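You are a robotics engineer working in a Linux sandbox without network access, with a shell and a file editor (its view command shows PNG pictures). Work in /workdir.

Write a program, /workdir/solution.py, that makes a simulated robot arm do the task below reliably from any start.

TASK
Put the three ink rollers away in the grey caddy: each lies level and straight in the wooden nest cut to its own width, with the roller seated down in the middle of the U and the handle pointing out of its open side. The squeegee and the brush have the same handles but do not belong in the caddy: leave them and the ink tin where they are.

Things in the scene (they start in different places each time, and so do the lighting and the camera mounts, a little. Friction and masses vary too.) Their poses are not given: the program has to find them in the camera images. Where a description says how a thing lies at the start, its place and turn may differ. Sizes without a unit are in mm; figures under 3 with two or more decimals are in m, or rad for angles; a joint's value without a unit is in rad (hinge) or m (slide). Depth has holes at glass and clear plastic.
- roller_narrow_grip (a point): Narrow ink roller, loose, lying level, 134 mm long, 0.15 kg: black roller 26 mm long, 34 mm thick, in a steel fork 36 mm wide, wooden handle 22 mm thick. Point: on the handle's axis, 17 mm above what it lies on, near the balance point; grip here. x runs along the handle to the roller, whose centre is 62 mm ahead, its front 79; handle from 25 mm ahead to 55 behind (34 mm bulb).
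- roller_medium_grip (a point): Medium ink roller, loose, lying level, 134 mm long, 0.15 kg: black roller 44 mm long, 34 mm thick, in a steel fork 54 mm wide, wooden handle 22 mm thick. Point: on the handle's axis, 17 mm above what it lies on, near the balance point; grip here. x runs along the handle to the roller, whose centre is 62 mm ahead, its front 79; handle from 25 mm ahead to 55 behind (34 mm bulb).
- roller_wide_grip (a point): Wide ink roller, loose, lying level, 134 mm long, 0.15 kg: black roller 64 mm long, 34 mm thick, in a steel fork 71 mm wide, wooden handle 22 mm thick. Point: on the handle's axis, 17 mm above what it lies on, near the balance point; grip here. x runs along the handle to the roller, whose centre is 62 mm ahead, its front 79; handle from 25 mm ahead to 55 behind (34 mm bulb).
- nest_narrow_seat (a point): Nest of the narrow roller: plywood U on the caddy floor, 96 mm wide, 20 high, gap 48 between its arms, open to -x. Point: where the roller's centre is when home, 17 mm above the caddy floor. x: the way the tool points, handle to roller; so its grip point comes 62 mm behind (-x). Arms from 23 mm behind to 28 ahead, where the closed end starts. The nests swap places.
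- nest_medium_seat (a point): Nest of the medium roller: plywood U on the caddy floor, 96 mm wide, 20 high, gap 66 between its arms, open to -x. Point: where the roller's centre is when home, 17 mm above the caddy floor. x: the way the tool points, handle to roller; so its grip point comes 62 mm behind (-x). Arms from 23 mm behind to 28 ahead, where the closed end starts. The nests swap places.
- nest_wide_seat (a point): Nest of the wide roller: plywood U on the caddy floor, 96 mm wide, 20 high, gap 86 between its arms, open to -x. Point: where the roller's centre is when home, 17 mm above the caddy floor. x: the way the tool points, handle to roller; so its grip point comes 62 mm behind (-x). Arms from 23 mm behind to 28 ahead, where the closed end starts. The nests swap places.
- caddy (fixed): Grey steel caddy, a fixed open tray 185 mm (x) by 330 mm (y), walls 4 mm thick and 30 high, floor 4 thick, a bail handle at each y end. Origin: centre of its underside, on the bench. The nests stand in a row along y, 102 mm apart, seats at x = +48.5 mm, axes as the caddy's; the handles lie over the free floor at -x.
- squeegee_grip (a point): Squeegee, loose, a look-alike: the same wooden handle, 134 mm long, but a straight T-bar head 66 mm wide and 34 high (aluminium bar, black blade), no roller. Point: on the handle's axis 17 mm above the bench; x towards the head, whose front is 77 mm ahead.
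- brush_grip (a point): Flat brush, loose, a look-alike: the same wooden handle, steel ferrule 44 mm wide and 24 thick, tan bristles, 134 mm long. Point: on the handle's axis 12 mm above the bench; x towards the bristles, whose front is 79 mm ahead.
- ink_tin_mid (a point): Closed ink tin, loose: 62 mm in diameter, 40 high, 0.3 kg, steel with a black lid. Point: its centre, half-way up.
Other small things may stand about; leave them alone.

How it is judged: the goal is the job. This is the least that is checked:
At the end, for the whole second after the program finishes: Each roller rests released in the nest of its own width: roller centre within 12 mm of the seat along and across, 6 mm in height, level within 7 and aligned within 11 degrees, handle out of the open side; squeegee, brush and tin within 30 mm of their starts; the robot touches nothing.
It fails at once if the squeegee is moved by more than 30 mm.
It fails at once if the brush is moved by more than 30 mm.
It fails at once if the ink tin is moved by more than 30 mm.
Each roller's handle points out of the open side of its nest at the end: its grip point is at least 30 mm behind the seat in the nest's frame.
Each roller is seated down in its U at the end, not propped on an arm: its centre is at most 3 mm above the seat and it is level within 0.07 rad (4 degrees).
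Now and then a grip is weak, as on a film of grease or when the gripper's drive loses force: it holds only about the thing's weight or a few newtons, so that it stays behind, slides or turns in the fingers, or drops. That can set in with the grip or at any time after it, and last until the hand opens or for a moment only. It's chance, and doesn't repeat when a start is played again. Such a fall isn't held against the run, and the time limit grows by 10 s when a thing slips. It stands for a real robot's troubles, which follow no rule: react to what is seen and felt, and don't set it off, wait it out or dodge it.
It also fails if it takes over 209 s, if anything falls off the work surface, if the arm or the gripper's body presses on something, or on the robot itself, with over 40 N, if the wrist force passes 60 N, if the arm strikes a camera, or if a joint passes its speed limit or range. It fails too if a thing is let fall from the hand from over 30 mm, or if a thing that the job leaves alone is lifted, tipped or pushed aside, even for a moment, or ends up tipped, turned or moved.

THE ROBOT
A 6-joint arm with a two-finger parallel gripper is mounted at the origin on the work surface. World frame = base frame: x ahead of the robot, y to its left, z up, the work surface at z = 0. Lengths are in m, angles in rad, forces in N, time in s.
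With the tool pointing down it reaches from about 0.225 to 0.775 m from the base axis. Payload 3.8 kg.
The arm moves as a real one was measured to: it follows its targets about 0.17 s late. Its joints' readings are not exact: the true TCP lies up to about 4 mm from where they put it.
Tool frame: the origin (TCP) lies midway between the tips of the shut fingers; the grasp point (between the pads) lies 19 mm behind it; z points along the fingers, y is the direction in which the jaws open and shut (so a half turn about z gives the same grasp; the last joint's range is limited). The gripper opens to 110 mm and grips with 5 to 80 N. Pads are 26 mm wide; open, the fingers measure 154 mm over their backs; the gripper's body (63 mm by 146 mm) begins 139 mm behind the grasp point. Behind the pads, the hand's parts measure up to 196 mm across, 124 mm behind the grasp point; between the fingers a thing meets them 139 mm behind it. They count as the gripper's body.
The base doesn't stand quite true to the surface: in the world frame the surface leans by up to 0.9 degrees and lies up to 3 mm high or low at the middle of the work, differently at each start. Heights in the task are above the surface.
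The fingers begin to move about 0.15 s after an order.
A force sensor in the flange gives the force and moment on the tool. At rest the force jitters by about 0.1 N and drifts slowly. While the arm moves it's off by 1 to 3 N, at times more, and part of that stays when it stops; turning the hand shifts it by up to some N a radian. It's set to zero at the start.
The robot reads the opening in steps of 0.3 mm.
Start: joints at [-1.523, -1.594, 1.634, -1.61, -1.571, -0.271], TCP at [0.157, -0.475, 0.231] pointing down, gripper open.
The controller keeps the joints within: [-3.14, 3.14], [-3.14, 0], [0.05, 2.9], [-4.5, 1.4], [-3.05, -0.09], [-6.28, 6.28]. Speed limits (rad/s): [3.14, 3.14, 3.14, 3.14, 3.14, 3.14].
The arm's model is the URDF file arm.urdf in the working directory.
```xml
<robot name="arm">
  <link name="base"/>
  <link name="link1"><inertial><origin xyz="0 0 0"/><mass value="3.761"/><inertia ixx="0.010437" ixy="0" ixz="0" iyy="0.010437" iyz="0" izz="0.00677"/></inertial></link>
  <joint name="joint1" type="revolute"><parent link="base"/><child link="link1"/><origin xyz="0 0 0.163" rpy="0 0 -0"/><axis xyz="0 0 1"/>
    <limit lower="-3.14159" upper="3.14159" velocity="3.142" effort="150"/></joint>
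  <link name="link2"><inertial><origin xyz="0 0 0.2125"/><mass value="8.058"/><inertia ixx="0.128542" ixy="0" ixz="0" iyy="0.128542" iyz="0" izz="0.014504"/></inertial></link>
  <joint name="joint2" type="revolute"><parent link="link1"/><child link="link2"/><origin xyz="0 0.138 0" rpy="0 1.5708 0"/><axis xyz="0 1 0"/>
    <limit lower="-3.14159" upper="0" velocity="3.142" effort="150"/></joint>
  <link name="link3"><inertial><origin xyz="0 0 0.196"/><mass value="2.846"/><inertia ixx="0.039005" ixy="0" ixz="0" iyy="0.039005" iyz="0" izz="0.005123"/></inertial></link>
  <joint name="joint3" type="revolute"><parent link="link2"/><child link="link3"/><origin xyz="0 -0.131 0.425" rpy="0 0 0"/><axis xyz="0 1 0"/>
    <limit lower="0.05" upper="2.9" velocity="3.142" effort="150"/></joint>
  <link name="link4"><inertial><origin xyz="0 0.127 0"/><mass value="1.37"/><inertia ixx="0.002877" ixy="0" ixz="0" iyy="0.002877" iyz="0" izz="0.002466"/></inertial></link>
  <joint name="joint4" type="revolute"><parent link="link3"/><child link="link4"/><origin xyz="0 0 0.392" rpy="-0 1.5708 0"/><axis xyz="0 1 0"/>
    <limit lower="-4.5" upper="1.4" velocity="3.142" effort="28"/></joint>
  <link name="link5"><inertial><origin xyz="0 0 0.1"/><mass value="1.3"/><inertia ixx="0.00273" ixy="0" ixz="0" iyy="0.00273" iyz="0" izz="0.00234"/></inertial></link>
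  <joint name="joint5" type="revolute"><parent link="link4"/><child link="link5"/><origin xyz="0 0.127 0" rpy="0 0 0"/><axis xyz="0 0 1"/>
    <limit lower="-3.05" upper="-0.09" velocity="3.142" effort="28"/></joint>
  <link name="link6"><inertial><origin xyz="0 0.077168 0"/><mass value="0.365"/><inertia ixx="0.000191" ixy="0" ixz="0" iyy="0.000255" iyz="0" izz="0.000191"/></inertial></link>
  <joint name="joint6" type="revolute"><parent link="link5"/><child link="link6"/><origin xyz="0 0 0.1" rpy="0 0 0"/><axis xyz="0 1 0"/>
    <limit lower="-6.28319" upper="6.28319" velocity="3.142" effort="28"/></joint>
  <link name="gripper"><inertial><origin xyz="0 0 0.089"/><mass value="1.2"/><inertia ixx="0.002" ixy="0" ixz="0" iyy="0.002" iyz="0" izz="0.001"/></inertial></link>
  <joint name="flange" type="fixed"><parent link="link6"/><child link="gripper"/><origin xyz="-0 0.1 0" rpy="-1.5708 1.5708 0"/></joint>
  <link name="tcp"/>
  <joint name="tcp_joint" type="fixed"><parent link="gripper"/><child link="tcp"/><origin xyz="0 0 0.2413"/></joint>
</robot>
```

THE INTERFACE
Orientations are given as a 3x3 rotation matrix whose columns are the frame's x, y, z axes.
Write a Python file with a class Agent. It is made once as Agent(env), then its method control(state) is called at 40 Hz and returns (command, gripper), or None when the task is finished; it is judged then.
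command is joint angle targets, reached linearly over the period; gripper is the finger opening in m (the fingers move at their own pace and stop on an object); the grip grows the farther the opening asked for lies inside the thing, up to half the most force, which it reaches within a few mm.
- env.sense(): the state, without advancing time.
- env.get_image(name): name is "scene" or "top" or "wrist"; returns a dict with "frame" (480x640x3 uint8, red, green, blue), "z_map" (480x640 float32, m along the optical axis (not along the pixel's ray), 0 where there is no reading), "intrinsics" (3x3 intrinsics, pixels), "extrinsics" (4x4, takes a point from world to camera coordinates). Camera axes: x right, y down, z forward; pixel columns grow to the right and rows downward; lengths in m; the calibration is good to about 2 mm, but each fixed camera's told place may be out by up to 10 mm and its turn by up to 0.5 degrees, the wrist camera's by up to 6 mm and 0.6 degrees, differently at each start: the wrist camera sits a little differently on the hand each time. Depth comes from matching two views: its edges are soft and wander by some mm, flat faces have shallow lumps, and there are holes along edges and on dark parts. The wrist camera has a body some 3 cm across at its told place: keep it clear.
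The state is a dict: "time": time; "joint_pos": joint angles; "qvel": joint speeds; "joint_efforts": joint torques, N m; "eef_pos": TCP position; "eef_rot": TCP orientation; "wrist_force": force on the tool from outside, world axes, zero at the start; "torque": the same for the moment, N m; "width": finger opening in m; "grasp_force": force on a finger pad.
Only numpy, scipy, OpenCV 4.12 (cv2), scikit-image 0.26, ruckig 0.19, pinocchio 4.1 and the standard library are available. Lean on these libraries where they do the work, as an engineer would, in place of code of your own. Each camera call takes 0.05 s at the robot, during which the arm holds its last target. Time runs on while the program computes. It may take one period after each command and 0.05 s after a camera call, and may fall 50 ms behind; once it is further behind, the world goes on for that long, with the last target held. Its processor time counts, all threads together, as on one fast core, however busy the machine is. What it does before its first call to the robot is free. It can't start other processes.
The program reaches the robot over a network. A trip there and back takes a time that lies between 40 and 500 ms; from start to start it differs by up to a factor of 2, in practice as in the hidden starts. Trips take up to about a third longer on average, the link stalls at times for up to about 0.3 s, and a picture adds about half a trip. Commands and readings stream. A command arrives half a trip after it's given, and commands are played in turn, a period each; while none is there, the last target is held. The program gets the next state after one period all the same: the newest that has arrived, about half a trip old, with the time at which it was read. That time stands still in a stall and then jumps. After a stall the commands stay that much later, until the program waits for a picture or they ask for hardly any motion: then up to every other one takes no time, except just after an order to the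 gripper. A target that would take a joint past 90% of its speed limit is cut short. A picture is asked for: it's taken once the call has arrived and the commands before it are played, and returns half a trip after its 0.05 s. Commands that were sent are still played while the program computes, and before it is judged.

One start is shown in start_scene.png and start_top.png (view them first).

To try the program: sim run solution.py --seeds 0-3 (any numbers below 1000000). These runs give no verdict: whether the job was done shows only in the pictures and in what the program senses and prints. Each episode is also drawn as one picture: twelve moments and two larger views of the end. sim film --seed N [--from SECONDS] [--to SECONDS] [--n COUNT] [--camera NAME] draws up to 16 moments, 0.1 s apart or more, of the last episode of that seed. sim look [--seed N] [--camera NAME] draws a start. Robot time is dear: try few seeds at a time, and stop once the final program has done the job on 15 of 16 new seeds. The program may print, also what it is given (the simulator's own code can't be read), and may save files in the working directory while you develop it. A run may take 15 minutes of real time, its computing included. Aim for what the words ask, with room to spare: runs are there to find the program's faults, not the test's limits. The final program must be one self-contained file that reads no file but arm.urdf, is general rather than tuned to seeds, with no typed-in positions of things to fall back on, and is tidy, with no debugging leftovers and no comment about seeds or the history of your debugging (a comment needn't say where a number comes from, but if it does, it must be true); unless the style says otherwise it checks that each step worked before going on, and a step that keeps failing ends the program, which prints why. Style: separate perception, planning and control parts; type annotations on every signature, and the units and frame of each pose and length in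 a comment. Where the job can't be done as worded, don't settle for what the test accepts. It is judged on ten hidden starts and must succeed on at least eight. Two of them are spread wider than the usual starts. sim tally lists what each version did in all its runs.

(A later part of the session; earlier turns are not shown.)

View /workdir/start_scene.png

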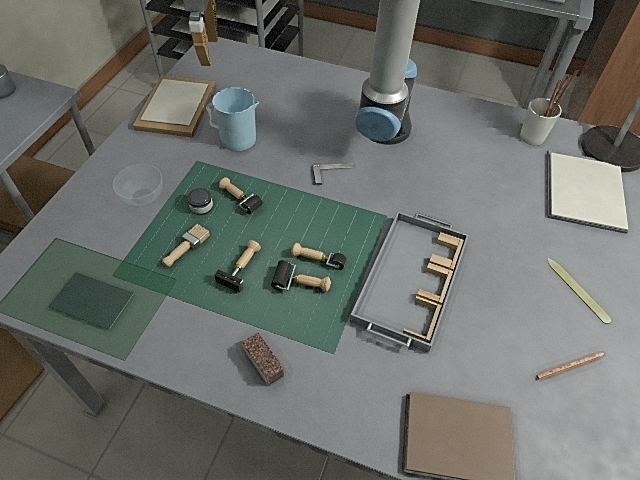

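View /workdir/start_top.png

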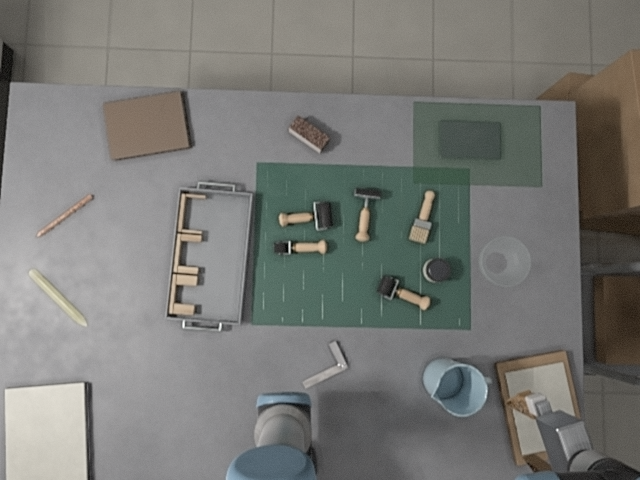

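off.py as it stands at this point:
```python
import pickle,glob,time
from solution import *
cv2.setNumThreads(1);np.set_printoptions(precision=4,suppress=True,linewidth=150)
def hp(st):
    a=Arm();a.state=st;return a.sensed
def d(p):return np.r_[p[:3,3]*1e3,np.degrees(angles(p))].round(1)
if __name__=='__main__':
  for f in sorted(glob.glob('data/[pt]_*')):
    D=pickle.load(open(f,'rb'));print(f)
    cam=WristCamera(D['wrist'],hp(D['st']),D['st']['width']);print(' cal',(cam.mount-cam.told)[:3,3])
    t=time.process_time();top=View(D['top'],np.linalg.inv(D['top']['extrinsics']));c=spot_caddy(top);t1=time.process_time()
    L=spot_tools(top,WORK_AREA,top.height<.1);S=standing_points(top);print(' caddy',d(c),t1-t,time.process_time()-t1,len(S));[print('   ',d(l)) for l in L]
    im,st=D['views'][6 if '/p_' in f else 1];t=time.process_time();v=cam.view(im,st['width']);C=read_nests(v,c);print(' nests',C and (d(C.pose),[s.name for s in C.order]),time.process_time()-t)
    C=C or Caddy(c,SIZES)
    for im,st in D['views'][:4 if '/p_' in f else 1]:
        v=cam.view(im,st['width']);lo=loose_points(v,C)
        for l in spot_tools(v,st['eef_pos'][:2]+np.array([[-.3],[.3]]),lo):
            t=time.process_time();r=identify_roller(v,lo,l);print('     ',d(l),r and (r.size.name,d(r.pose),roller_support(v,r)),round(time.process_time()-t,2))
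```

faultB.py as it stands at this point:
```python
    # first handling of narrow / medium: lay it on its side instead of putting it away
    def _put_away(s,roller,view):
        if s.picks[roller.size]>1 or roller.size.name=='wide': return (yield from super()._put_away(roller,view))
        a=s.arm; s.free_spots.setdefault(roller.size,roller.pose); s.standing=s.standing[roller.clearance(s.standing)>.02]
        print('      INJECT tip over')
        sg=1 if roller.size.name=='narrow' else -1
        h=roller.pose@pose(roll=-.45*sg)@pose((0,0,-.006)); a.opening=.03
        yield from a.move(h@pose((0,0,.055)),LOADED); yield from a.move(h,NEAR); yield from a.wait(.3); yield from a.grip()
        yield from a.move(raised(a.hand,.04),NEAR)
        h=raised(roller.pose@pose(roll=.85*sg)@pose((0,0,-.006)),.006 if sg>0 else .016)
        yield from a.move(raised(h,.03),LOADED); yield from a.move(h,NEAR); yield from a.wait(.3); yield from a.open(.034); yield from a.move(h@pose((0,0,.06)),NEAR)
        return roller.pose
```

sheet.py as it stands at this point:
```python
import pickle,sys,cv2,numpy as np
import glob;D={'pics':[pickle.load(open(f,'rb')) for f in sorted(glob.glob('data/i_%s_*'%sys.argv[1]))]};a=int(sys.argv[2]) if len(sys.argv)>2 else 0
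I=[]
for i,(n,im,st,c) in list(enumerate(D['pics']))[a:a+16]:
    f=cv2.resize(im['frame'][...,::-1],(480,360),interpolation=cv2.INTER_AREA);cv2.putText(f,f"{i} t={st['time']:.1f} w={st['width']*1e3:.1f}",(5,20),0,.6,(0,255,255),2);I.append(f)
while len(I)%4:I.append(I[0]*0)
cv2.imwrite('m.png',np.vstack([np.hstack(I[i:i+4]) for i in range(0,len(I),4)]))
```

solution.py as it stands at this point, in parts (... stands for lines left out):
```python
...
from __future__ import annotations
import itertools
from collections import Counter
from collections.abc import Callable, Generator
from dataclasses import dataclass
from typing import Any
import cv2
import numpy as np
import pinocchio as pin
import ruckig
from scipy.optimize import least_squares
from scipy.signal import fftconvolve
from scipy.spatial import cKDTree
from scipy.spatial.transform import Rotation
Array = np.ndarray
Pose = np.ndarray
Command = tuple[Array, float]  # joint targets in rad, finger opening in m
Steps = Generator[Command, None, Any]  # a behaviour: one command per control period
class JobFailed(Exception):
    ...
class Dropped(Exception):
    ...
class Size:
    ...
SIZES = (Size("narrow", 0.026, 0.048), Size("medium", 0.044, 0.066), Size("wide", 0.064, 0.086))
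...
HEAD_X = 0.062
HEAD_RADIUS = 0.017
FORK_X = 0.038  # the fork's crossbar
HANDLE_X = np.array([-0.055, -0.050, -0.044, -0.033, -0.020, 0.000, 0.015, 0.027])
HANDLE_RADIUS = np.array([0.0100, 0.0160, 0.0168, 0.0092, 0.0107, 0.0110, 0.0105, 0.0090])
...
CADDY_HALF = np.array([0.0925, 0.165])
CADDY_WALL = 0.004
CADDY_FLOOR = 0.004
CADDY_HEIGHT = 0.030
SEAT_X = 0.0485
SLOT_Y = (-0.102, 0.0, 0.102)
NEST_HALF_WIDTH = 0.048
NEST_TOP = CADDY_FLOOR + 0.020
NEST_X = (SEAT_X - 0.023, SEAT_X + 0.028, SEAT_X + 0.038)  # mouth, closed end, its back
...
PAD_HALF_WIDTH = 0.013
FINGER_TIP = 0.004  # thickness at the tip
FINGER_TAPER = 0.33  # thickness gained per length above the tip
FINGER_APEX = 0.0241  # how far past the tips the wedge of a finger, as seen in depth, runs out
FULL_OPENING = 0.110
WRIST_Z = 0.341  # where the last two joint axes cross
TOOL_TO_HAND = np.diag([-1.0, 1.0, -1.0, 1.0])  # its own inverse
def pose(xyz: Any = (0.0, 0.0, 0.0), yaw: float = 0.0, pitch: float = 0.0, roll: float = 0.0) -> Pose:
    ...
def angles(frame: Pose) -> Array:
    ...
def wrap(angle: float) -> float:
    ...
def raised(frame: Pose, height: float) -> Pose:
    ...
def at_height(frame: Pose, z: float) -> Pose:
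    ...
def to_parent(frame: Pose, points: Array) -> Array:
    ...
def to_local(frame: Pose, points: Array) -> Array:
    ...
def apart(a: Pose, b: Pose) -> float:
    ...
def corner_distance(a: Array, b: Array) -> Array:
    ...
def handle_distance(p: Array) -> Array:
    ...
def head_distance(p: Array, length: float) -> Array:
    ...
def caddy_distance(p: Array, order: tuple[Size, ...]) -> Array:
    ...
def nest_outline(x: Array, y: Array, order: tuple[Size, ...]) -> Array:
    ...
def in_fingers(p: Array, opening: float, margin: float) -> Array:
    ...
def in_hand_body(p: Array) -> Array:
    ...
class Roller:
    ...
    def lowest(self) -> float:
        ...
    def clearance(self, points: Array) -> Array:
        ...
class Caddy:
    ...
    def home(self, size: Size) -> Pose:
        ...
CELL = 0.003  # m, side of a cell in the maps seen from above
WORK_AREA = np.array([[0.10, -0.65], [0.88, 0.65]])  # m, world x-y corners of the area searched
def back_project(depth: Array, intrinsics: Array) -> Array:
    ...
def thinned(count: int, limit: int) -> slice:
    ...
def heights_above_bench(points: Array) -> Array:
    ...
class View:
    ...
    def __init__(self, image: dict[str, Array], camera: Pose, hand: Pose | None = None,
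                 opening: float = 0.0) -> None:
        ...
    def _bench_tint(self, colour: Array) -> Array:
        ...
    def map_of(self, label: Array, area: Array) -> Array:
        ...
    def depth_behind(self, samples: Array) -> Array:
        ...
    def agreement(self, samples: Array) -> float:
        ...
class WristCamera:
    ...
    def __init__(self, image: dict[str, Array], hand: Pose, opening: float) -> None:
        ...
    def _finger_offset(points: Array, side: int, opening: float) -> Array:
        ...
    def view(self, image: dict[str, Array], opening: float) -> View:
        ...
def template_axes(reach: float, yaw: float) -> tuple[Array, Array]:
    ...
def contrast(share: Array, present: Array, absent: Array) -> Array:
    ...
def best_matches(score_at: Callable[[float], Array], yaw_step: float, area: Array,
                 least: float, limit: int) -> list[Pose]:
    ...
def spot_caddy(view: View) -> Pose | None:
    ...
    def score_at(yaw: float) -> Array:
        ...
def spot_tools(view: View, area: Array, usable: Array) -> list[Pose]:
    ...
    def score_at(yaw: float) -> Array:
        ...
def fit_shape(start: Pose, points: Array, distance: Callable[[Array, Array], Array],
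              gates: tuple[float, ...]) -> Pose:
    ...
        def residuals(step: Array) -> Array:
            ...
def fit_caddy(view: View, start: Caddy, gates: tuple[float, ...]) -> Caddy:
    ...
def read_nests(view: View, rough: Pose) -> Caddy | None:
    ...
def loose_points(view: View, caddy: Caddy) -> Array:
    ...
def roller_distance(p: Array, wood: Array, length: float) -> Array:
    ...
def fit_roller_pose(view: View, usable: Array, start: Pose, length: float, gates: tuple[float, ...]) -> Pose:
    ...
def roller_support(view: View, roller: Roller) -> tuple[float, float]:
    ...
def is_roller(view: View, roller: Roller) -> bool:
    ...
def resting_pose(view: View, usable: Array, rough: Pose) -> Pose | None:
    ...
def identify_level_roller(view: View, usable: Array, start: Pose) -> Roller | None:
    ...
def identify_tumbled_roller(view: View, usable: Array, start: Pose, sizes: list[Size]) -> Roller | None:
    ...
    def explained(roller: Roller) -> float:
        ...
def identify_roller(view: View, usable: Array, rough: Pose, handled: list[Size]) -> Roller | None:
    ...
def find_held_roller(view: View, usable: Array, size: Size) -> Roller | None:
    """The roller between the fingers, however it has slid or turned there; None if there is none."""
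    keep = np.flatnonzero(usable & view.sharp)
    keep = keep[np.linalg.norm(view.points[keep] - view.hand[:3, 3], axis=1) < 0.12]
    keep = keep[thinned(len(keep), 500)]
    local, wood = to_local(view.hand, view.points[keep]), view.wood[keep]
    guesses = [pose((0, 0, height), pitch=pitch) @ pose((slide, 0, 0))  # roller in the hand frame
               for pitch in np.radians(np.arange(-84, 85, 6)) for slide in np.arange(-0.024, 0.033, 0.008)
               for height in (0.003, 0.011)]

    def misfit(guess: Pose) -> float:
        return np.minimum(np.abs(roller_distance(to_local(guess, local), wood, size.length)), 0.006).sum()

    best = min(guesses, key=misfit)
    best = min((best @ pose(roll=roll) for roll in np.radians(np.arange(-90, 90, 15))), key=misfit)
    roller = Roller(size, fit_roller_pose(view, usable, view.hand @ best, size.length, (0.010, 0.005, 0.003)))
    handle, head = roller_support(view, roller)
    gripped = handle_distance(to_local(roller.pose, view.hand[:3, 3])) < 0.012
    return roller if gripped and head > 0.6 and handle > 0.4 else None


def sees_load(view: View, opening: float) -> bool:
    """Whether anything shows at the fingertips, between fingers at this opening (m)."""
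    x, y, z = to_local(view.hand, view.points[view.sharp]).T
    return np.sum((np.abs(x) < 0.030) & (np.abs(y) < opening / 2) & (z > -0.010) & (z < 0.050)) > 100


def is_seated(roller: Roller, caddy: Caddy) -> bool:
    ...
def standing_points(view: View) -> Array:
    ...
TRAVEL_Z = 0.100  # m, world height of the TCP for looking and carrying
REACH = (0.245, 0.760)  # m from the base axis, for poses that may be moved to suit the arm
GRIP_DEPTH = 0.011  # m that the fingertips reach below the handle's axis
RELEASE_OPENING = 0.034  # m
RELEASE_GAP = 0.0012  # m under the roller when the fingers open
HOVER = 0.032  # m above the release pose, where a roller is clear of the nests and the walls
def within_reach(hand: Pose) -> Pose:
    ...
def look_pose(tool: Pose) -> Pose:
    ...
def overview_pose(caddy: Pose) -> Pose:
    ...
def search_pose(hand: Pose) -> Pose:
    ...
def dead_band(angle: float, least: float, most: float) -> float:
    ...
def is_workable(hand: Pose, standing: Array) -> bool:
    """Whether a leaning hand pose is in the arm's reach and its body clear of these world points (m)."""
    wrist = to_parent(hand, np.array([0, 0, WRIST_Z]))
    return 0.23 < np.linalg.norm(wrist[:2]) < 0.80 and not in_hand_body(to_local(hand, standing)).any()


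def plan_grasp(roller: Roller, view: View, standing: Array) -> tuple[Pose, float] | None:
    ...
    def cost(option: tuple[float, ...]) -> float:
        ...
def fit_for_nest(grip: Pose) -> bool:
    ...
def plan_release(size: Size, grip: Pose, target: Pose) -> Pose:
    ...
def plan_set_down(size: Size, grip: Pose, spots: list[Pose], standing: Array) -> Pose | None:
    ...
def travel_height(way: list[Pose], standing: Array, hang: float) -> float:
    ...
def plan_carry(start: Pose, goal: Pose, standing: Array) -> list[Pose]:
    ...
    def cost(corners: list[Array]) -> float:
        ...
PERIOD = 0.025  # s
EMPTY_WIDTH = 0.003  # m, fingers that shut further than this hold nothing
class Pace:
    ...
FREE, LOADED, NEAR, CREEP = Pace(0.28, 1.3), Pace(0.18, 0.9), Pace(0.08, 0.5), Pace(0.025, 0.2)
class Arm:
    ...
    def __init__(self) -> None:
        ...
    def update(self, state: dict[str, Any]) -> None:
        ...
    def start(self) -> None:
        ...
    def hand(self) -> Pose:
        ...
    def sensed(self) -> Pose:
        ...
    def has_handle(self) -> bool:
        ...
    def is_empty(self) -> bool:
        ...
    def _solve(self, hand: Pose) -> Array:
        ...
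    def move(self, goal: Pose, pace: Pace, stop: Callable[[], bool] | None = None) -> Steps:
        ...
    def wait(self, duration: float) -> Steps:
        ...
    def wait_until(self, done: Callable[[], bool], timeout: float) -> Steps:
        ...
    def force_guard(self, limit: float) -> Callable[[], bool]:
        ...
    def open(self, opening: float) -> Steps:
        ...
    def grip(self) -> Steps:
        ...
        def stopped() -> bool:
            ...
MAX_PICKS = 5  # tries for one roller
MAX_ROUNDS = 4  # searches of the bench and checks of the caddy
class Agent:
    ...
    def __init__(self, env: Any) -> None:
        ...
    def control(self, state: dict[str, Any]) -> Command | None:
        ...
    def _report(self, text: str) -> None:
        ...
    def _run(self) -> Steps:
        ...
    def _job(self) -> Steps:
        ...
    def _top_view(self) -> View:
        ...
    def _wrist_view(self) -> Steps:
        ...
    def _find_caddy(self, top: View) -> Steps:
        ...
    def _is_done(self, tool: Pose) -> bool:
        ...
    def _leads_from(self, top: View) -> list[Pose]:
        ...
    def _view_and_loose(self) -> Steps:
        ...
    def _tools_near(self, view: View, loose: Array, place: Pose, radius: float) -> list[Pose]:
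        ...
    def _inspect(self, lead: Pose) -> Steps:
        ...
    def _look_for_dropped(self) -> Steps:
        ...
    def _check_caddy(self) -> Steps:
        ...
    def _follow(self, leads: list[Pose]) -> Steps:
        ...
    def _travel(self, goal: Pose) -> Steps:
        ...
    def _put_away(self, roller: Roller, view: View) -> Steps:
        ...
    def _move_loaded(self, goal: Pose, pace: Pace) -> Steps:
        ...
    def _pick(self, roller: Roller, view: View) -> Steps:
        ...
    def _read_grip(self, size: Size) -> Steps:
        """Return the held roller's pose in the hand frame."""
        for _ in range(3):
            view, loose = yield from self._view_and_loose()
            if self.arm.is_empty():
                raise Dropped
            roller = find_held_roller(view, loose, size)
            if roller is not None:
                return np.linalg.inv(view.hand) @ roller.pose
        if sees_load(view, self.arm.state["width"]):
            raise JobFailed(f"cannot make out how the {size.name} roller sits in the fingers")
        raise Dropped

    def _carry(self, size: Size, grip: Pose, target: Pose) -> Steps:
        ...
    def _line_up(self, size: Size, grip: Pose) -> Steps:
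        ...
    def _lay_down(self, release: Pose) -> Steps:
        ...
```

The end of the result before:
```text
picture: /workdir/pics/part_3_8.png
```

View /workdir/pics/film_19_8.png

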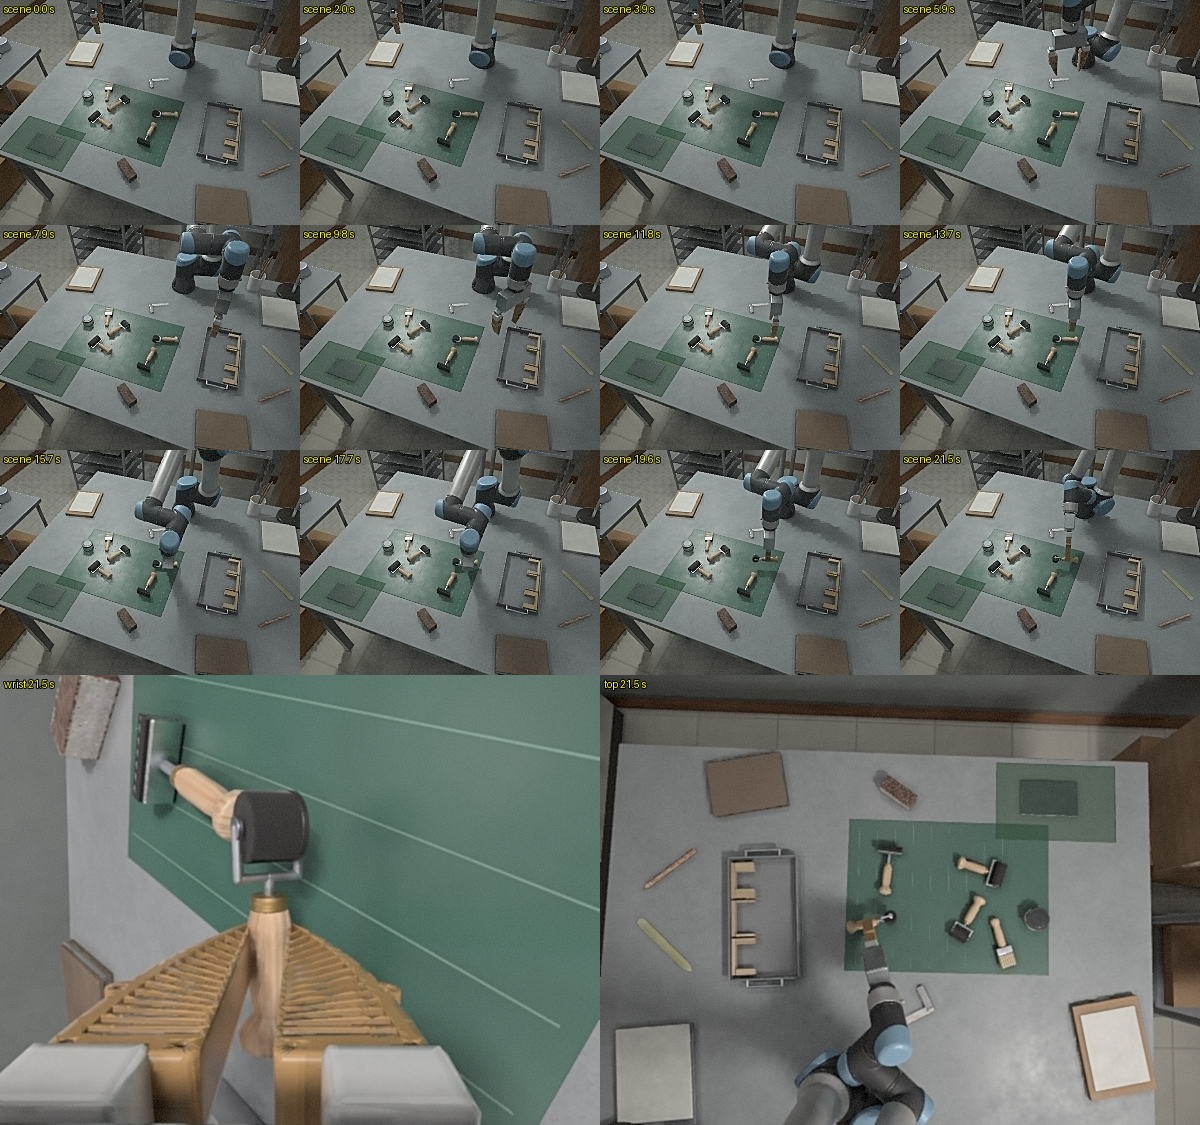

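```bash
cd /workdir; python3 - <<'E'
s=open('/workdir/solution.py').read()
a='''    wrist = to_parent(hand, np.array([0, 0, WRIST_Z]))
    return 0.23 < np.linalg.norm(wrist[:2]) < 0.80 and not in_hand_body(to_local(hand, standing)).any()
'''
assert a in s
s=s.replace(a,'''    radius = np.linalg.norm(to_parent(hand, np.array([0, 0, WRIST_Z]))[:2])
    nearest = REACH[0] + 0.14 * np.arccos(min(hand[2, 2], 1.0))  # any nearer, the wrist folds onto the arm
    return nearest < radius < 0.79 and not in_hand_body(to_local(hand, standing)).any()
''')
open('/workdir/solution.py','w').write(s)
E
cat > faultB.py <<'E'
    # first handling of narrow / medium: lay it on its side instead of putting it away
    def _put_away(s,roller,view):
        if s.picks[roller.size]>1 or roller.size.name=='wide': return (yield from super()._put_away(roller,view))
        a=s.arm; s.free_spots.setdefault(roller.size,roller.pose); s.standing=s.standing[roller.clearance(s.standing)>.02]
        ok=[g for g in(1,-1) if is_workable(roller.pose@pose(roll=.8*g),s.standing) and is_workable(roller.pose@pose(roll=-.45*g),s.standing)]
        if not ok: return (yield from super()._put_away(roller,view))
        print('      INJECT tip over'); sg=ok[0]
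        h=roller.pose@pose(roll=-.45*sg)@pose((0,0,-.006)); a.opening=.03
        yield from a.move(h@pose((0,0,.055)),LOADED); yield from a.move(h,NEAR); yield from a.wait(.3); yield from a.grip()
        yield from a.move(raised(a.hand,.04),NEAR)
        h=raised(roller.pose@pose(roll=.8*sg)@pose((0,0,-.006)),.005 if roller.size.name=='narrow' else .014)
        yield from a.move(raised(h,.03),LOADED); yield from a.move(h,NEAR); yield from a.wait(.3); yield from a.open(.034); yield from a.move(h@pose((0,0,.06)),NEAR)
        return roller.pose
E
python3 mkdev.py faultB.py; sim run dev.py --seeds 0-1 | cut -c1-150
```

```text
seed 0: ran (126.91 s, 5.02 s of it while the program computed)
  peaks (forces smoothed over 0.04 s; joint_speed as a share of its limit): {'wrist_N': 5.84, 'joint_speed': 0.56}
  printed:
    id 16540836
    [   6.9 s] nests: medium, narrow, wide
          INJECT tip over
    [  28.9 s] picking the medium roller
          at [666.0, -80.9, 20.5, -12.6, 0.5, 0.4] [1.0, 1.0] grasp ([0.1, -0.1, -11.0, 0.0, -0.5, -0.4], 0.046)
          held ([0.6, 0.1, 11.3, -0.2, 0.4, 0.8], [1.0, 1.0])
          held ([0.6, 0.1, 11.3, -0.0, 0.4, 0.9], [1.0, 1.0])
          held ([0.5, -0.0, 11.4, -0.2, 0.4, 0.9], [1.0, 1.0])
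          seat medium [-0.2, 2.5, -0.2, 0.1, 0.2, -0.5]
    [  50.0 s] the medium roller is seated
    [  53.4 s] picking the narrow roller
          at [531.3, -204.2, 19.3, -154.9, 0.6, -1.2] [1.0, 1.0] grasp ([0.1, 0.2, -11.0, -0.0, -0.6, 1.2], 0.046)
          held ([1.0, 1.1, 11.0, 1.2, -4.7, 82.1], [1.0, 0.77])
    [  60.7 s] the narrow roller sits askew in the fingers: laying it down to grip it anew
          held ([0.8, 0.9, 10.9, 1.0, -4.2, 77.9], [1.0, 0.69])
    [  73.2 s] picking the narrow roller
          at [525.0, -191.6, 19.3, -157.2, 0.6, -0.9] [1.0, 1.0] grasp ([0.1, 0.2, -11.0, -0.0, -0.6, 0.9], 0.038)
          held ([0.4, -0.2, 11.2, -0.6, 0.1, -1.2], [1.0, 1.0])
          held ([0.3, -0.1, 11.2, -0.7, 0.1, -1.4], [1.0, 1.0])
          held ([0.3, -0.2, 11.2, -0.7, 0.1, -1.1], [1.0, 1.0])
          seat narrow [0.2, 2.6, -0.2, 0.8, 0.3, -0.9]
    [  96.2 s] the narrow roller is seated
    [ 100.3 s] picking the wide roller
          at [368.7, -333.0, 17.9, -140.3, 0.8, -0.1] [1.0, 1.0] grasp ([0.2, 0.0, -11.0, -0.0, -0.8, 0.1], 0.046)
          held ([0.8, -0.0, 11.3, -0.4, 0.8, -0.0], [1.0, 1.0])
          held ([0.7, 0.2, 11.3, -0.2, 0.8, 0.0], [1.0, 1.0])
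          held ([0.7, 0.2, 11.4, -0.2, 0.9, 0.0], [1.0, 1.0])
          seat wide [0.2, 2.2, -0.2, 0.2, 0.2, -0.2]
    [ 122.7 s] the wide roller is seated
          seat narrow [0.9, 3.4, -0.3, 1.3, 0.3, -1.3]
          seat medium [0.4, 1.8, -0.1, -0.2, 0.1, -0.4]
          seat wide [0.9, 1.0, -0.3, -0.3, 0.2, -0.3]
    [ 125.2 s] done: all three rollers are seated
seed 1: ran (142.52 s, 5.17 s of it while the program computed)
  peaks (forces smoothed over 0.04 s; joint_speed as a share of its limit): {'wrist_N': 7.69, 'joint_speed': 0.45}
  printed:
    id 16540855
    [   6.5 s] nests: wide, medium, narrow
          INJECT tip over
    [  26.7 s] picking the medium roller
          at [480.5, 31.2, 17.9, -104.0, 0.3, -0.8] [1.0, 1.0] grasp ([0.1, 0.2, -11.0, -0.0, -0.3, 0.8], 0.046)
          held ([0.7, -0.2, 11.1, -0.6, 0.3, -0.9], [1.0, 1.0])
          held ([0.7, -0.1, 11.0, -0.6, 0.3, -0.7], [0.99, 1.0])
          held ([0.8, -0.2, 11.0, -0.6, 0.3, -0.8], [1.0, 1.0])
          seat medium [-0.1, 1.5, -0.2, 0.1, 0.2, 0.4]
    [  48.8 s] the medium roller is seated
          INJECT tip over
    [  68.2 s] picking the narrow roller
          at [538.8, -172.2, 17.9, -59.3, 0.4, 72.9] [1.0, 1.0] grasp ([0.1, -6.6, -4.5, 0.4, -0.1, -55.7], 0.03)
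          held ([0.9, 0.1, 8.3, 0.3, 0.4, 55.1], [1.0, 1.0])
    [  75.7 s] the narrow roller sits askew in the fingers: laying it down to grip it anew
          held ([0.9, 0.2, 8.3, 0.3, 0.5, 55.2], [1.0, 1.0])
    [  88.9 s] picking the narrow roller
          at [544.0, -168.7, 17.7, -58.2, 0.8, -0.2] [1.0, 1.0] grasp ([0.2, 0.0, -11.0, -0.0, -0.8, 0.2], 0.046)
          held ([0.9, -0.2, 11.0, -0.5, 0.7, -0.5], [1.0, 1.0])
          held ([0.9, -0.1, 11.0, -0.8, 0.6, -0.6], [1.0, 1.0])
          held ([1.0, -0.1, 11.0, -0.5, 0.7, -1.0], [1.0, 1.0])
          seat narrow [0.5, 0.0, -0.1, -0.4, 0.2, -0.3]
    [ 111.3 s] the narrow roller is seated
    [ 115.4 s] picking the wide roller
          at [595.4, -374.8, 18.0, 66.2, 0.4, 0.7] [1.0, 1.0] grasp ([0.1, -0.1, -11.0, 0.0, -0.4, -0.7], 0.046)
          held ([-0.2, 0.1, 10.9, 0.1, 0.4, 0.6], [1.0, 1.0])
          held ([-0.2, 0.1, 10.9, 0.2, 0.4, 0.6], [1.0, 1.0])
          held ([-0.1, -0.1, 10.9, 0.1, 0.4, 0.7], [1.0, 1.0])
          seat wide [0.1, 1.1, -0.2, -0.1, 0.2, -0.0]
    [ 138.3 s] the wide roller is seated
          seat narrow [0.7, 0.2, -0.1, -0.3, 0.1, -1.0]
          seat medium [0.1, 0.9, -0.2, -0.2, 0.1, -0.3]
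          seat wide [-0.2, 1.0, -0.2, -0.0, 0.1, 0.0]
    [ 140.8 s] done: all three rollers are seated
seed 0 drawn, picture: /workdir/pics/film_21_0.png
seed 1 drawn, picture: /workdir/pics/film_21_1.png
2 run
```

```bash
cd /workdir; python3 - <<'E'
s=open('/workdir/solution.py').read()
i=s.index("    def misfit(guess");j=s.index("    handle, head = roller_support(view, roller)\n    gripped")
s=s[:i]+'''    def misfit(guess: Pose, cap: float) -> float:
        return np.minimum(np.abs(roller_distance(to_local(guess, local), wood, size.length)), cap).sum()

    start = view.hand @ min(guesses, key=lambda guess: misfit(guess, 0.006))
    fits = [fit_roller_pose(view, near, start @ pose(roll=roll), size.length, (0.010, 0.005, 0.003))
            for roll in np.radians([0, 45, -45, 90])]
    roller = Roller(size, min(fits, key=lambda frame: misfit(np.linalg.inv(view.hand) @ frame, 0.003)))
'''+s[j:]
a='''    keep = np.flatnonzero(usable & view.sharp)
    keep = keep[np.linalg.norm(view.points[keep] - view.hand[:3, 3], axis=1) < 0.12]
'''
assert a in s
s=s.replace(a,'''    near = usable & (np.linalg.norm(view.points - view.hand[:3, 3], axis=1) < 0.12)
    keep = np.flatnonzero(near & view.sharp)
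''')
open('/workdir/solution.py','w').write(s)
E
cat > off3.py <<'E'
from off import *
import sys
def load(i):
    P=[pickle.load(open(f,'rb')) for f in sorted(glob.glob('data/i_%s_*'%i))]
    cam=WristCamera(P[0][1],hp(P[0][2]),P[0][2]['width']);return P,cam
def cad(c):return Caddy(c[0],tuple(next(s for s in SIZES if s.name==n) for n in c[1]))
if __name__=='__main__':
  rows=[]
  for i in sys.argv[1:]:
    P,cam=load(i)
    for k,(n,im,st,c) in enumerate(P):
        if n=='wrist' and .01<st['width']<.03:
            v=cam.view(im,st['width']);lo=loose_points(v,cad(c));t=time.process_time()
            R=[find_held_roller(v,lo,s) for s in SIZES[:1]];print(k,[r and (d(np.linalg.inv(v.hand)@r.pose),roller_support(v,r)) for r in R],round(time.process_time()-t,2))
    n,im,st,c=P[-1];v=cam.view(im,st['width']);C=fit_caddy(v,cad(c),(.004,.002))
    X,Y=np.meshgrid(np.arange(.1,-.03,-.0002),np.arange(.17,-.17,-.0002),indexing='ij')
    W=to_local(v.camera,to_parent(C.pose,np.stack([X,Y,0*X+.023],-1)));U=(W@v.intrinsics.T/W[...,2:]).astype(np.float32)
    I=cv2.remap(im['frame'][...,::-1],U[...,0],U[...,1],cv2.INTER_CUBIC)
    for y,s in zip(SLOT_Y,C.order):
        for o in(-s.gap/2,0,s.gap/2):u=int((.17-y-o)/.0002);cv2.line(I,(u,0),(u,650),(0,0,255),1)
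    for x in NEST_X+(SEAT_X,):u=int((.1-x)/.0002);cv2.line(I,(0,u),(1700,u),(0,255,0),1)
    rows.append(I)
  cv2.imwrite('m.png',np.vstack(rows))
E
python3 off3.py 16540836 16540855
```

View /workdir/m.png

```text
6 [(array([ 0.6,  0.3, 11.3,  0.3,  0.4,  0.6]), (1.0, 1.0))] 0.59
7 [(array([ 0.6,  0.3, 11.4,  0.3,  0.4,  0.7]), (1.0, 1.0))] 0.6
8 [(array([ 0.5,  0.1, 11.4, -0.1,  0.4,  0.6]), (1.0, 1.0))] 0.59
11 [(array([ 0.6, -0.1, 10.4, -0.6, -3.3, -0.9]), (1.0, 1.0))] 0.61
12 [(array([ 0.6, -0.2, 10.5, -0.7, -3.3, -1.2]), (1.0, 1.0))] 0.62
14 [(array([ 0.4, -0.2, 11.2, -0.6,  0.1, -1.2]), (1.0, 1.0))] 0.63
15 [(array([ 0.3, -0.1, 11.2, -0.7,  0.1, -1.4]), (1.0, 1.0))] 0.6
16 [(array([ 0.3, -0.2, 11.2, -0.7,  0.1, -1. ]), (1.0, 1.0))] 0.61
19 [(array([ 0.8, -0. , 11.3, -0.6,  0.8, -0. ]), (1.0, 1.0))] 0.61
20 [(array([ 0.8,  0.1, 11.3, -0.4,  0.8, -0.2]), (1.0, 1.0))] 0.59
21 [(array([ 0.7,  0.3, 11.4,  0.1,  0.9, -0.3]), (1.0, 1.0))] 0.62
5 [(array([ 0.8,  0. , 11.1, -0.2,  0.3, -0.4]), (1.0, 1.0))] 0.67
6 [(array([ 0.8,  0.1, 11. , -0.2,  0.3, -0.4]), (1.0, 1.0))] 0.66
7 [(array([ 0.8, -0. , 11. , -0.5,  0.3, -0.4]), (1.0, 1.0))] 0.61
11 [(array([ 0.9,  0.1,  8.3,  0.3,  0.4, 55.1]), (1.0, 1.0))] 0.7
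12 [(array([ 0.9,  0.2,  8.3,  0.3,  0.5, 55.2]), (1.0, 1.0))] 0.73
14 [(array([ 0.9, -0.2, 11. , -0.5,  0.7, -0.5]), (1.0, 1.0))] 0.62
15 [(array([ 0.9, -0.1, 11. , -0.8,  0.6, -0.6]), (1.0, 1.0))] 0.61
16 [(array([ 1. , -0.1, 11. , -0.5,  0.7, -1. ]), (1.0, 1.0))] 0.62
19 [(array([-0.2,  0.1, 10.9,  0.2,  0.4,  0.9]), (1.0, 1.0))] 0.42
20 [(array([-0.2,  0. , 10.9,  0. ,  0.4,  1.1]), (1.0, 1.0))] 0.59
21 [(array([-0.1,  0. , 10.9,  0.4,  0.4,  0.9]), (1.0, 1.0))] 0.62
```

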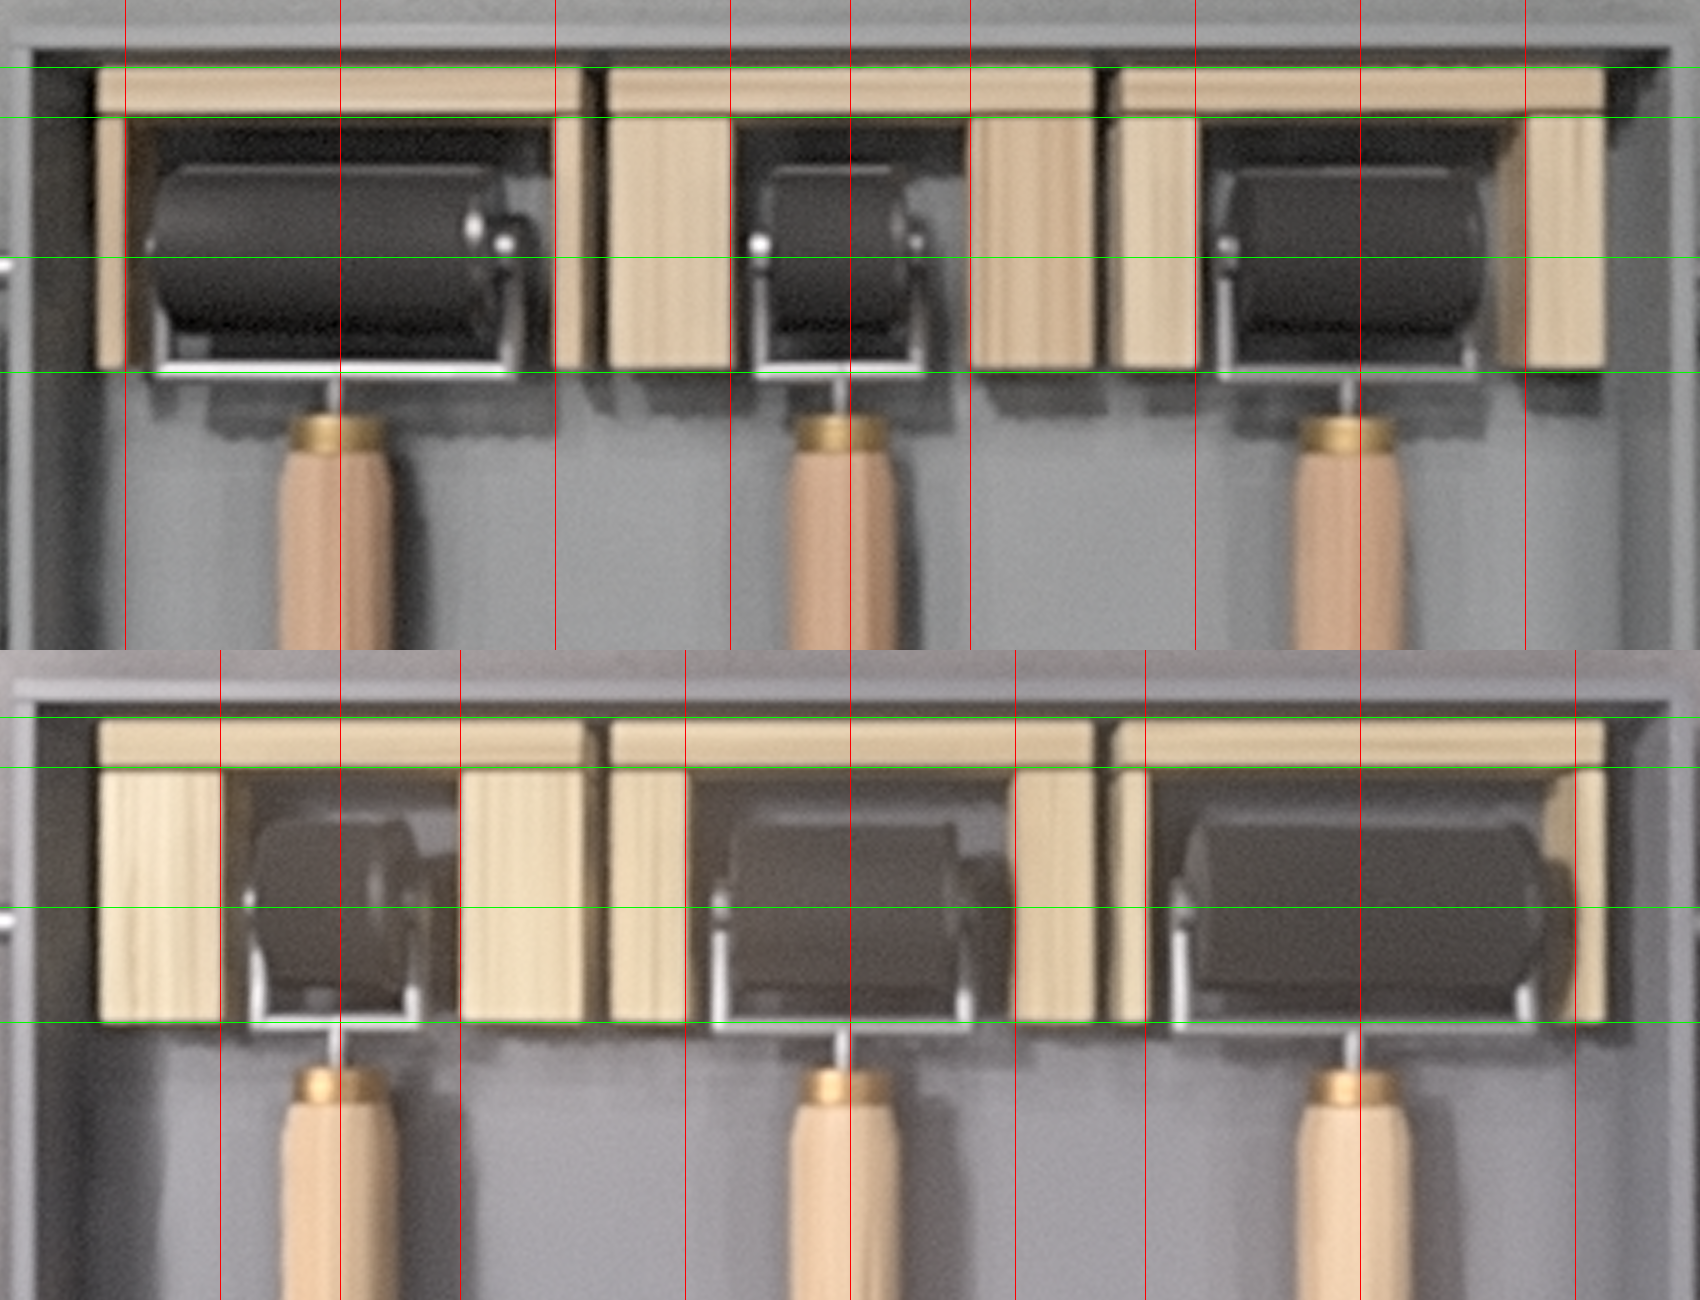

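```bash
cd /workdir; cat > off4.py <<'E'
from off3 import *
for i in sys.argv[1:]:
    P,cam=load(i);ref=cad(P[-1][3]);L=pickle.load(open('data/l_%s.pkl'%i,'rb'));A=Arm()
    for k,(n,im,st,c) in enumerate(P):
        if n=='wrist' and c:
            v=cam.view(im,st['width']);h=np.linalg.inv(ref.pose)@v.hand
            if abs(h[0,3])<.08: print(k,round(st['time'],1),round(st['width'],3),'hand',d(h),'caddy',d(np.linalg.inv(ref.pose)@fit_caddy(v,cad(c),(.004,.002)).pose))
    for j in range(1,len(L)-1):
        if L[j][1][1]==.034 and L[j-1][1][1]==0:
            pin.framesForwardKinematics(A.model,A.data,L[j][1][0]);print('release cmd',d(np.linalg.inv(ref.pose)@A.data.oMf[A.tcp].homogeneous@TOOL_TO_HAND),'sensed',d(np.linalg.inv(ref.pose)@hp(L[j+35][0])))
E
python3 off4.py 16540836 16540855
```

```text
7 40.7 0.019 hand [ -13.2 -100.1   96.1    0.1   -0.4   -0.5] caddy [ 0.7 -0.   2.8  0.6 -0.  -0. ]
8 43.1 0.019 hand [ -13.3 -101.4   45.6    0.2   -0.4   -0.5] caddy [-0.   0.1  2.9 -0.1 -0.   0. ]
9 50.0 0.11 hand [-32.3 -99.9 106.5   0.    0.6  -0.5] caddy [ 0.4  0.5  2.7  0.2 -0.  -0. ]
15 87.0 0.017 hand [-12.9   1.2  95.3   0.9  -0.1  -0.5] caddy [ 0.1  0.4  1.4  0.1 -0.   0. ]
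16 89.5 0.017 hand [-13.4   0.8  44.4   0.8  -0.1  -0.5] caddy [-0.1 -0.6  1.5  0.1 -0.   0. ]
17 96.2 0.11 hand [-32.4   0.9 105.6   0.3   0.6  -0.5] caddy [ 0.3  0.4  1.4  0.1 -0.  -0. ]
20 113.6 0.017 hand [-13.4 103.1  94.3   0.7  -0.8  -0.5] caddy [ 0.2  0.3  0.1 -0.  -0.   0. ]
21 116.1 0.017 hand [-13.7 102.5  43.    0.3  -0.9  -0.5] caddy [ 0.2 -0.2  0.2 -0.3 -0.   0. ]
22 122.7 0.11 hand [-32.5 103.  104.6   0.2   0.6  -0.5] caddy [ 0.  0. -0. -0.  0.  0.]
23 125.2 0.11 hand [-58.   11.8 185.6  -0.    0.6  -0.5] caddy [ 0.1  1.1  1.1  0.   0.  -0. ]
release cmd [-404.1 -167.2   31.3 -111.9   -0.2   46.4] sensed [-404.1 -167.    31.1 -111.9   -0.2   46.4]
release cmd [ -13.6 -100.7   12.     0.3   -0.4   -0.5] sensed [ -13.6 -100.8   12.2    0.3   -0.4   -0.5]
release cmd [-479.7  -28.7   19.6  104.4    0.7  -42.2] sensed [-479.7  -28.7   19.6  104.4    0.7  -42.2]
release cmd [-13.6   0.4  13.8   1.   -0.2  -0.5] sensed [-13.6   0.5  13.8   1.   -0.2  -0.5]
release cmd [-14.  102.   12.2   0.4  -0.9  -0.5] sensed [-14.  102.1  12.2   0.4  -0.9  -0.5]
6 39.4 0.019 hand [-14.5   2.2  98.1   0.8  -0.3  -0.9] caddy [-0.3  0.3 -0.7  0.1 -0.   0. ]
7 41.9 0.019 hand [-14.4   0.9  42.2   0.7  -0.3  -0.9] caddy [-0.2 -0.1 -0.7  0.2 -0.   0. ]
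8 48.8 0.11 hand [-33.6   2.  108.2   0.1   0.   -0.9] caddy [-0.   0.3 -0.8  0.1 -0.  -0. ]
15 101.9 0.019 hand [-14.5 103.8  96.5   0.7  -0.7  -0.9] caddy [-0.1  0.7 -1.5 -0.  -0.   0. ]
16 104.5 0.019 hand [-14.2 103.2  41.5   0.8  -0.7  -0.9] caddy [-0.2  0.3 -1.5 -0.1 -0.   0. ]
17 111.3 0.11 hand [-33.6 103.6 106.6   0.1   0.   -0.9] caddy [-0.1  0.3 -1.6  0.2 -0.   0. ]
20 128.9 0.019 hand [ -13.5 -100.1   99.7    0.    -0.4   -0.9] caddy [ 0.5 -0.3  0.1  0.3 -0.  -0. ]
21 131.4 0.019 hand [ -12.1 -101.8   43.1    0.2   -0.4   -0.9] caddy [ 0.3 -0.6  0.1  0.3 -0.  -0. ]
22 138.3 0.11 hand [ -33.3 -100.2  109.9    0.2    0.    -0.9] caddy [ 0.1  0.1  0.  -0.   0.  -0. ]
23 140.8 0.11 hand [-59.8  12.6 187.9   0.    0.   -0.9] caddy [-0.   0.8 -0.8  0.1  0.  -0. ]
release cmd [-209.8   -9.7   26.1  167.8    0.6  -45.2] sensed [-209.8   -9.8   26.1  167.8    0.6  -45.2]
release cmd [-14.5   0.7  10.2   0.7  -0.3  -0.9] sensed [-14.6   0.8  10.1   0.7  -0.3  -0.9]
release cmd [-408.4  -46.3   17.7 -149.1    0.4   46.5] sensed [-408.4  -46.3   17.7 -149.1    0.4   46.5]
release cmd [-413.   -37.1   16.7 -148.9   -0.2  -42.2] sensed [-413.   -37.1   16.7 -148.9   -0.2  -42.2]
release cmd [-14.6 102.1  10.3   0.6  -0.7  -0.9] sensed [-14.6 102.2  10.3   0.6  -0.7  -0.9]
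release cmd [ -13.2 -101.7    9.6    0.    -0.5   -0.9] sensed [ -13.2 -101.7    9.7    0.    -0.5   -0.9]
```

```bash
cd /workdir; python3 - <<'E'
s=open('/workdir/solution.py').read()
def rep(a,b):
    global s
    assert s.count(a)==1,(s.count(a),a)
    s=s.replace(a,b)
rep("                return np.linalg.inv(view.hand) @ roller.pose","                return centred_on_pads(np.linalg.inv(view.hand) @ roller.pose)")
rep("def sees_load(",'''def centred_on_pads(grip: Pose) -> Pose:
    """A grip (roller in the hand frame) without the slight skew that flat pads do not allow."""
    yaw, pitch, roll = angles(grip)
    if abs(yaw) > 0.05 or abs(grip[1, 3]) > 0.002:
        return grip
    return pose((grip[0, 3], 0, grip[2, 3]), 0, pitch, roll)


def sees_load(''')
open('/workdir/solution.py','w').write(s)
E
cat > faultC.py <<'E'
    n=0; hold=0; cur=None
    def _pick(s,roller,view):
        s.cur=roller.size
        if s.picks[roller.size]==1:
            global plan_grasp
            keep=plan_grasp; off={'narrow':.014,'medium':-.016,'wide':-.010}[roller.size.name]
            def pg(r,v,st):
                h,o=keep(r,v,st); return h@pose((off,0,0)),o
            plan_grasp=pg; s.armed=True
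            r=yield from super()._pick(roller,view); plan_grasp=keep; return r
        return (yield from super()._pick(roller,view))
    armed=False
    def fault(s,r):
        if s.hold>0:
            s.hold-=1; return r[0],(s.w if r[1]==0 else r[1])
        if s.armed and r[1]==0 and s.arm.hand[2,3]>.095:
            s.armed=False; s.hold={'narrow':24,'medium':40,'wide':400}[s.cur.name]; s.w=.0213; print('      INJECT loosen')
        return r
E
python3 mkdev.py faultC.py; sim run dev.py --seeds 3-4 | cut -c1-150
```

```text
seed 3: ran (141.66 s, 7.23 s of it while the program computed)
  peaks (forces smoothed over 0.04 s; joint_speed as a share of its limit): {'wrist_N': 9.22, 'joint_speed': 0.46}
  printed:
    id 16860284
    [   5.9 s] nests: wide, narrow, medium
    [   9.6 s] picking the medium roller
          at [608.5, -74.7, 16.8, -20.9, -0.3, 0.7] [1.0, 1.0] grasp ([-0.1, -0.1, -11.0, -0.0, 0.3, -0.7], 0.046)
          INJECT loosen
    [  15.3 s] the medium roller has slipped out
    [  19.4 s] picking the medium roller
          at [608.8, -73.5, 16.9, -20.9, -0.2, 0.5] [1.0, 1.0] grasp ([-0.0, -0.1, -11.0, -0.0, 0.2, -0.5], 0.046)
          held ([0.7, 0.3, 11.0, -0.1, -0.3, 0.8], [1.0, 1.0])
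          held ([0.6, 0.1, 11.1, -0.2, -0.3, 0.8], [1.0, 1.0])
          held ([0.6, 0.2, 11.1, -0.1, -0.3, 1.0], [1.0, 1.0])
          seat medium [0.1, 2.4, -0.3, 0.9, 0.2, 0.1]
    [  39.7 s] the medium roller is seated
    [  48.1 s] no roller here
    [  51.7 s] picking the narrow roller
          at [482.4, -95.9, 14.5, -119.7, 1.2, 0.3] [1.0, 1.0] grasp ([0.2, -0.1, -11.0, 0.0, -1.2, -0.3], 0.046)
          INJECT loosen
    [  58.8 s] the narrow roller has slipped out
    [  60.8 s] searching the bench again
    [  70.2 s] no roller here
    [  72.8 s] picking the wide roller
          at [507.8, -269.7, 14.4, 32.9, -0.7, -0.1] [1.0, 1.0] grasp ([-0.1, 0.0, -11.0, 0.0, 0.7, 0.1], 0.046)
          INJECT loosen
          held None
          held None
          held None
    [  82.5 s] the wide roller has slipped out
    [  86.8 s] picking the wide roller
          at [458.4, -300.3, 13.5, 32.2, -0.7, 0.0] [1.0, 1.0] grasp ([-0.1, -0.0, -11.0, -0.0, 0.7, -0.0], 0.046)
          held ([-0.0, 0.3, 10.6, 0.0, -0.7, 0.0], [1.0, 1.0])
          held ([-0.0, 0.3, 10.7, 0.0, -0.7, -0.0], [1.0, 1.0])
          held ([-0.0, 0.2, 10.7, 0.1, -0.7, 0.0], [1.0, 1.0])
          seat wide [-0.6, 1.9, -0.3, 0.2, 0.2, -0.2]
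    [ 108.5 s] the wide roller is seated
    [ 112.1 s] no roller here
    [ 115.9 s] picking the narrow roller
          at [444.4, -180.1, 13.4, -113.5, 1.1, -0.4] [1.0, 1.0] grasp ([0.2, 0.1, -11.0, -0.0, -1.1, 0.4], 0.046)
          held ([1.0, 0.0, 11.1, -0.5, 0.9, 0.3], [1.0, 1.0])
          held ([0.9, -0.2, 11.0, -0.7, 0.9, 0.5], [1.0, 1.0])
          held ([0.8, -0.1, 11.0, -0.7, 1.0, 0.7], [1.0, 1.0])
          seat narrow [0.9, 1.8, -0.3, 0.6, 0.2, -1.0]
    [ 137.8 s] the narrow roller is seated
          seat narrow [1.3, 1.2, -0.2, 0.0, 0.2, -0.2]
          seat medium [0.4, 0.9, -0.2, -0.2, 0.1, -0.3]
          seat wide [-0.2, 2.6, -0.4, 0.7, 0.2, 0.0]
    [ 139.9 s] done: all three rollers are seated
seed 4: ran (128.43 s, 5.92 s of it while the program computed)
  peaks (forces smoothed over 0.04 s; joint_speed as a share of its limit): {'wrist_N': 2.42, 'joint_speed': 0.48}
  printed:
    id 16860350
    [   5.4 s] nests: narrow, wide, medium
    [   9.1 s] picking the medium roller
          at [429.5, -162.3, 21.2, -31.5, 0.8, -0.5] [1.0, 1.0] grasp ([0.1, 0.1, -11.0, -0.0, -0.8, 0.5], 0.046)
          INJECT loosen
          held ([10.4, -0.2, -5.3, -0.4, 44.9, -1.9], [1.0, 1.0])
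    [  15.7 s] the medium roller sits askew in the fingers: laying it down to grip it anew
          held ([10.5, -0.0, -5.2, 0.1, 44.2, -1.9], [1.0, 1.0])
    [  29.9 s] picking the medium roller
          at [450.7, -174.9, 21.4, 149.0, -0.0, -0.1] [1.0, 1.0] grasp ([-0.0, 0.0, -11.0, 0.0, 0.0, 0.1], 0.046)
          held ([0.0, -0.4, 10.8, -0.8, -0.1, 0.1], [1.0, 1.0])
          held ([0.0, -0.4, 10.8, -0.7, -0.1, 0.1], [1.0, 1.0])
          held ([-0.1, -0.4, 10.8, -0.8, -0.1, 0.1], [1.0, 1.0])
          seat medium [0.2, -0.3, -0.2, -0.6, 0.2, -0.4]
    [  50.7 s] the medium roller is seated
    [  54.7 s] picking the narrow roller
          at [635.1, -219.0, 20.5, -93.8, 0.5, -1.6] [1.0, 1.0] grasp ([0.1, 0.3, -11.0, -0.0, -0.5, 1.6], 0.046)
          INJECT loosen
    [  61.4 s] the narrow roller has slipped out
    [  65.3 s] picking the narrow roller
          at [626.9, -295.4, 20.8, -94.8, 0.4, -0.9] [1.0, 1.0] grasp ([0.1, 0.2, -11.0, -0.0, -0.4, 0.9], 0.046)
          held ([0.9, -0.4, 11.2, -0.9, 0.3, -0.8], [1.0, 1.0])
          held ([1.0, -0.3, 11.1, -0.7, 0.3, -0.7], [1.0, 1.0])
          held ([0.9, -0.5, 11.1, -0.8, 0.2, -0.8], [1.0, 1.0])
          seat narrow [0.8, 1.0, -0.2, 0.4, 0.2, -0.9]
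    [  86.1 s] the narrow roller is seated
    [  89.6 s] picking the wide roller
          at [442.0, -357.1, 22.2, 164.4, 0.0, -0.2] [1.0, 1.0] grasp ([0.0, 0.0, -11.0, -0.0, -0.0, 0.2], 0.046)
          INJECT loosen
          held None
          held None
          held None
    [  98.6 s] the wide roller has slipped out
    [ 102.7 s] picking the wide roller
          at [491.4, -368.4, 22.0, 161.5, 0.0, -0.2] [1.0, 1.0] grasp ([0.0, 0.0, -11.0, -0.0, -0.0, 0.2], 0.046)
          held ([0.2, -0.1, 10.7, -0.0, 0.0, 0.1], [1.0, 1.0])
          held ([0.1, -0.3, 10.8, -0.1, 0.0, 0.1], [1.0, 1.0])
          held ([0.1, -0.3, 10.8, -0.2, 0.0, 0.1], [1.0, 1.0])
          seat wide [0.3, 0.6, -0.3, 0.1, 0.2, -0.3]
    [ 124.7 s] the wide roller is seated
          seat narrow [0.9, 1.4, -0.3, 0.5, 0.1, -0.9]
          seat medium [0.7, -0.2, -0.3, -0.7, 0.2, 0.7]
          seat wide [0.6, 0.3, -0.3, -0.1, 0.2, -0.2]
    [ 126.8 s] done: all three rollers are seated
seed 3 drawn, picture: /workdir/pics/film_23_3.png
seed 4 drawn, picture: /workdir/pics/film_23_4.png
2 run
```

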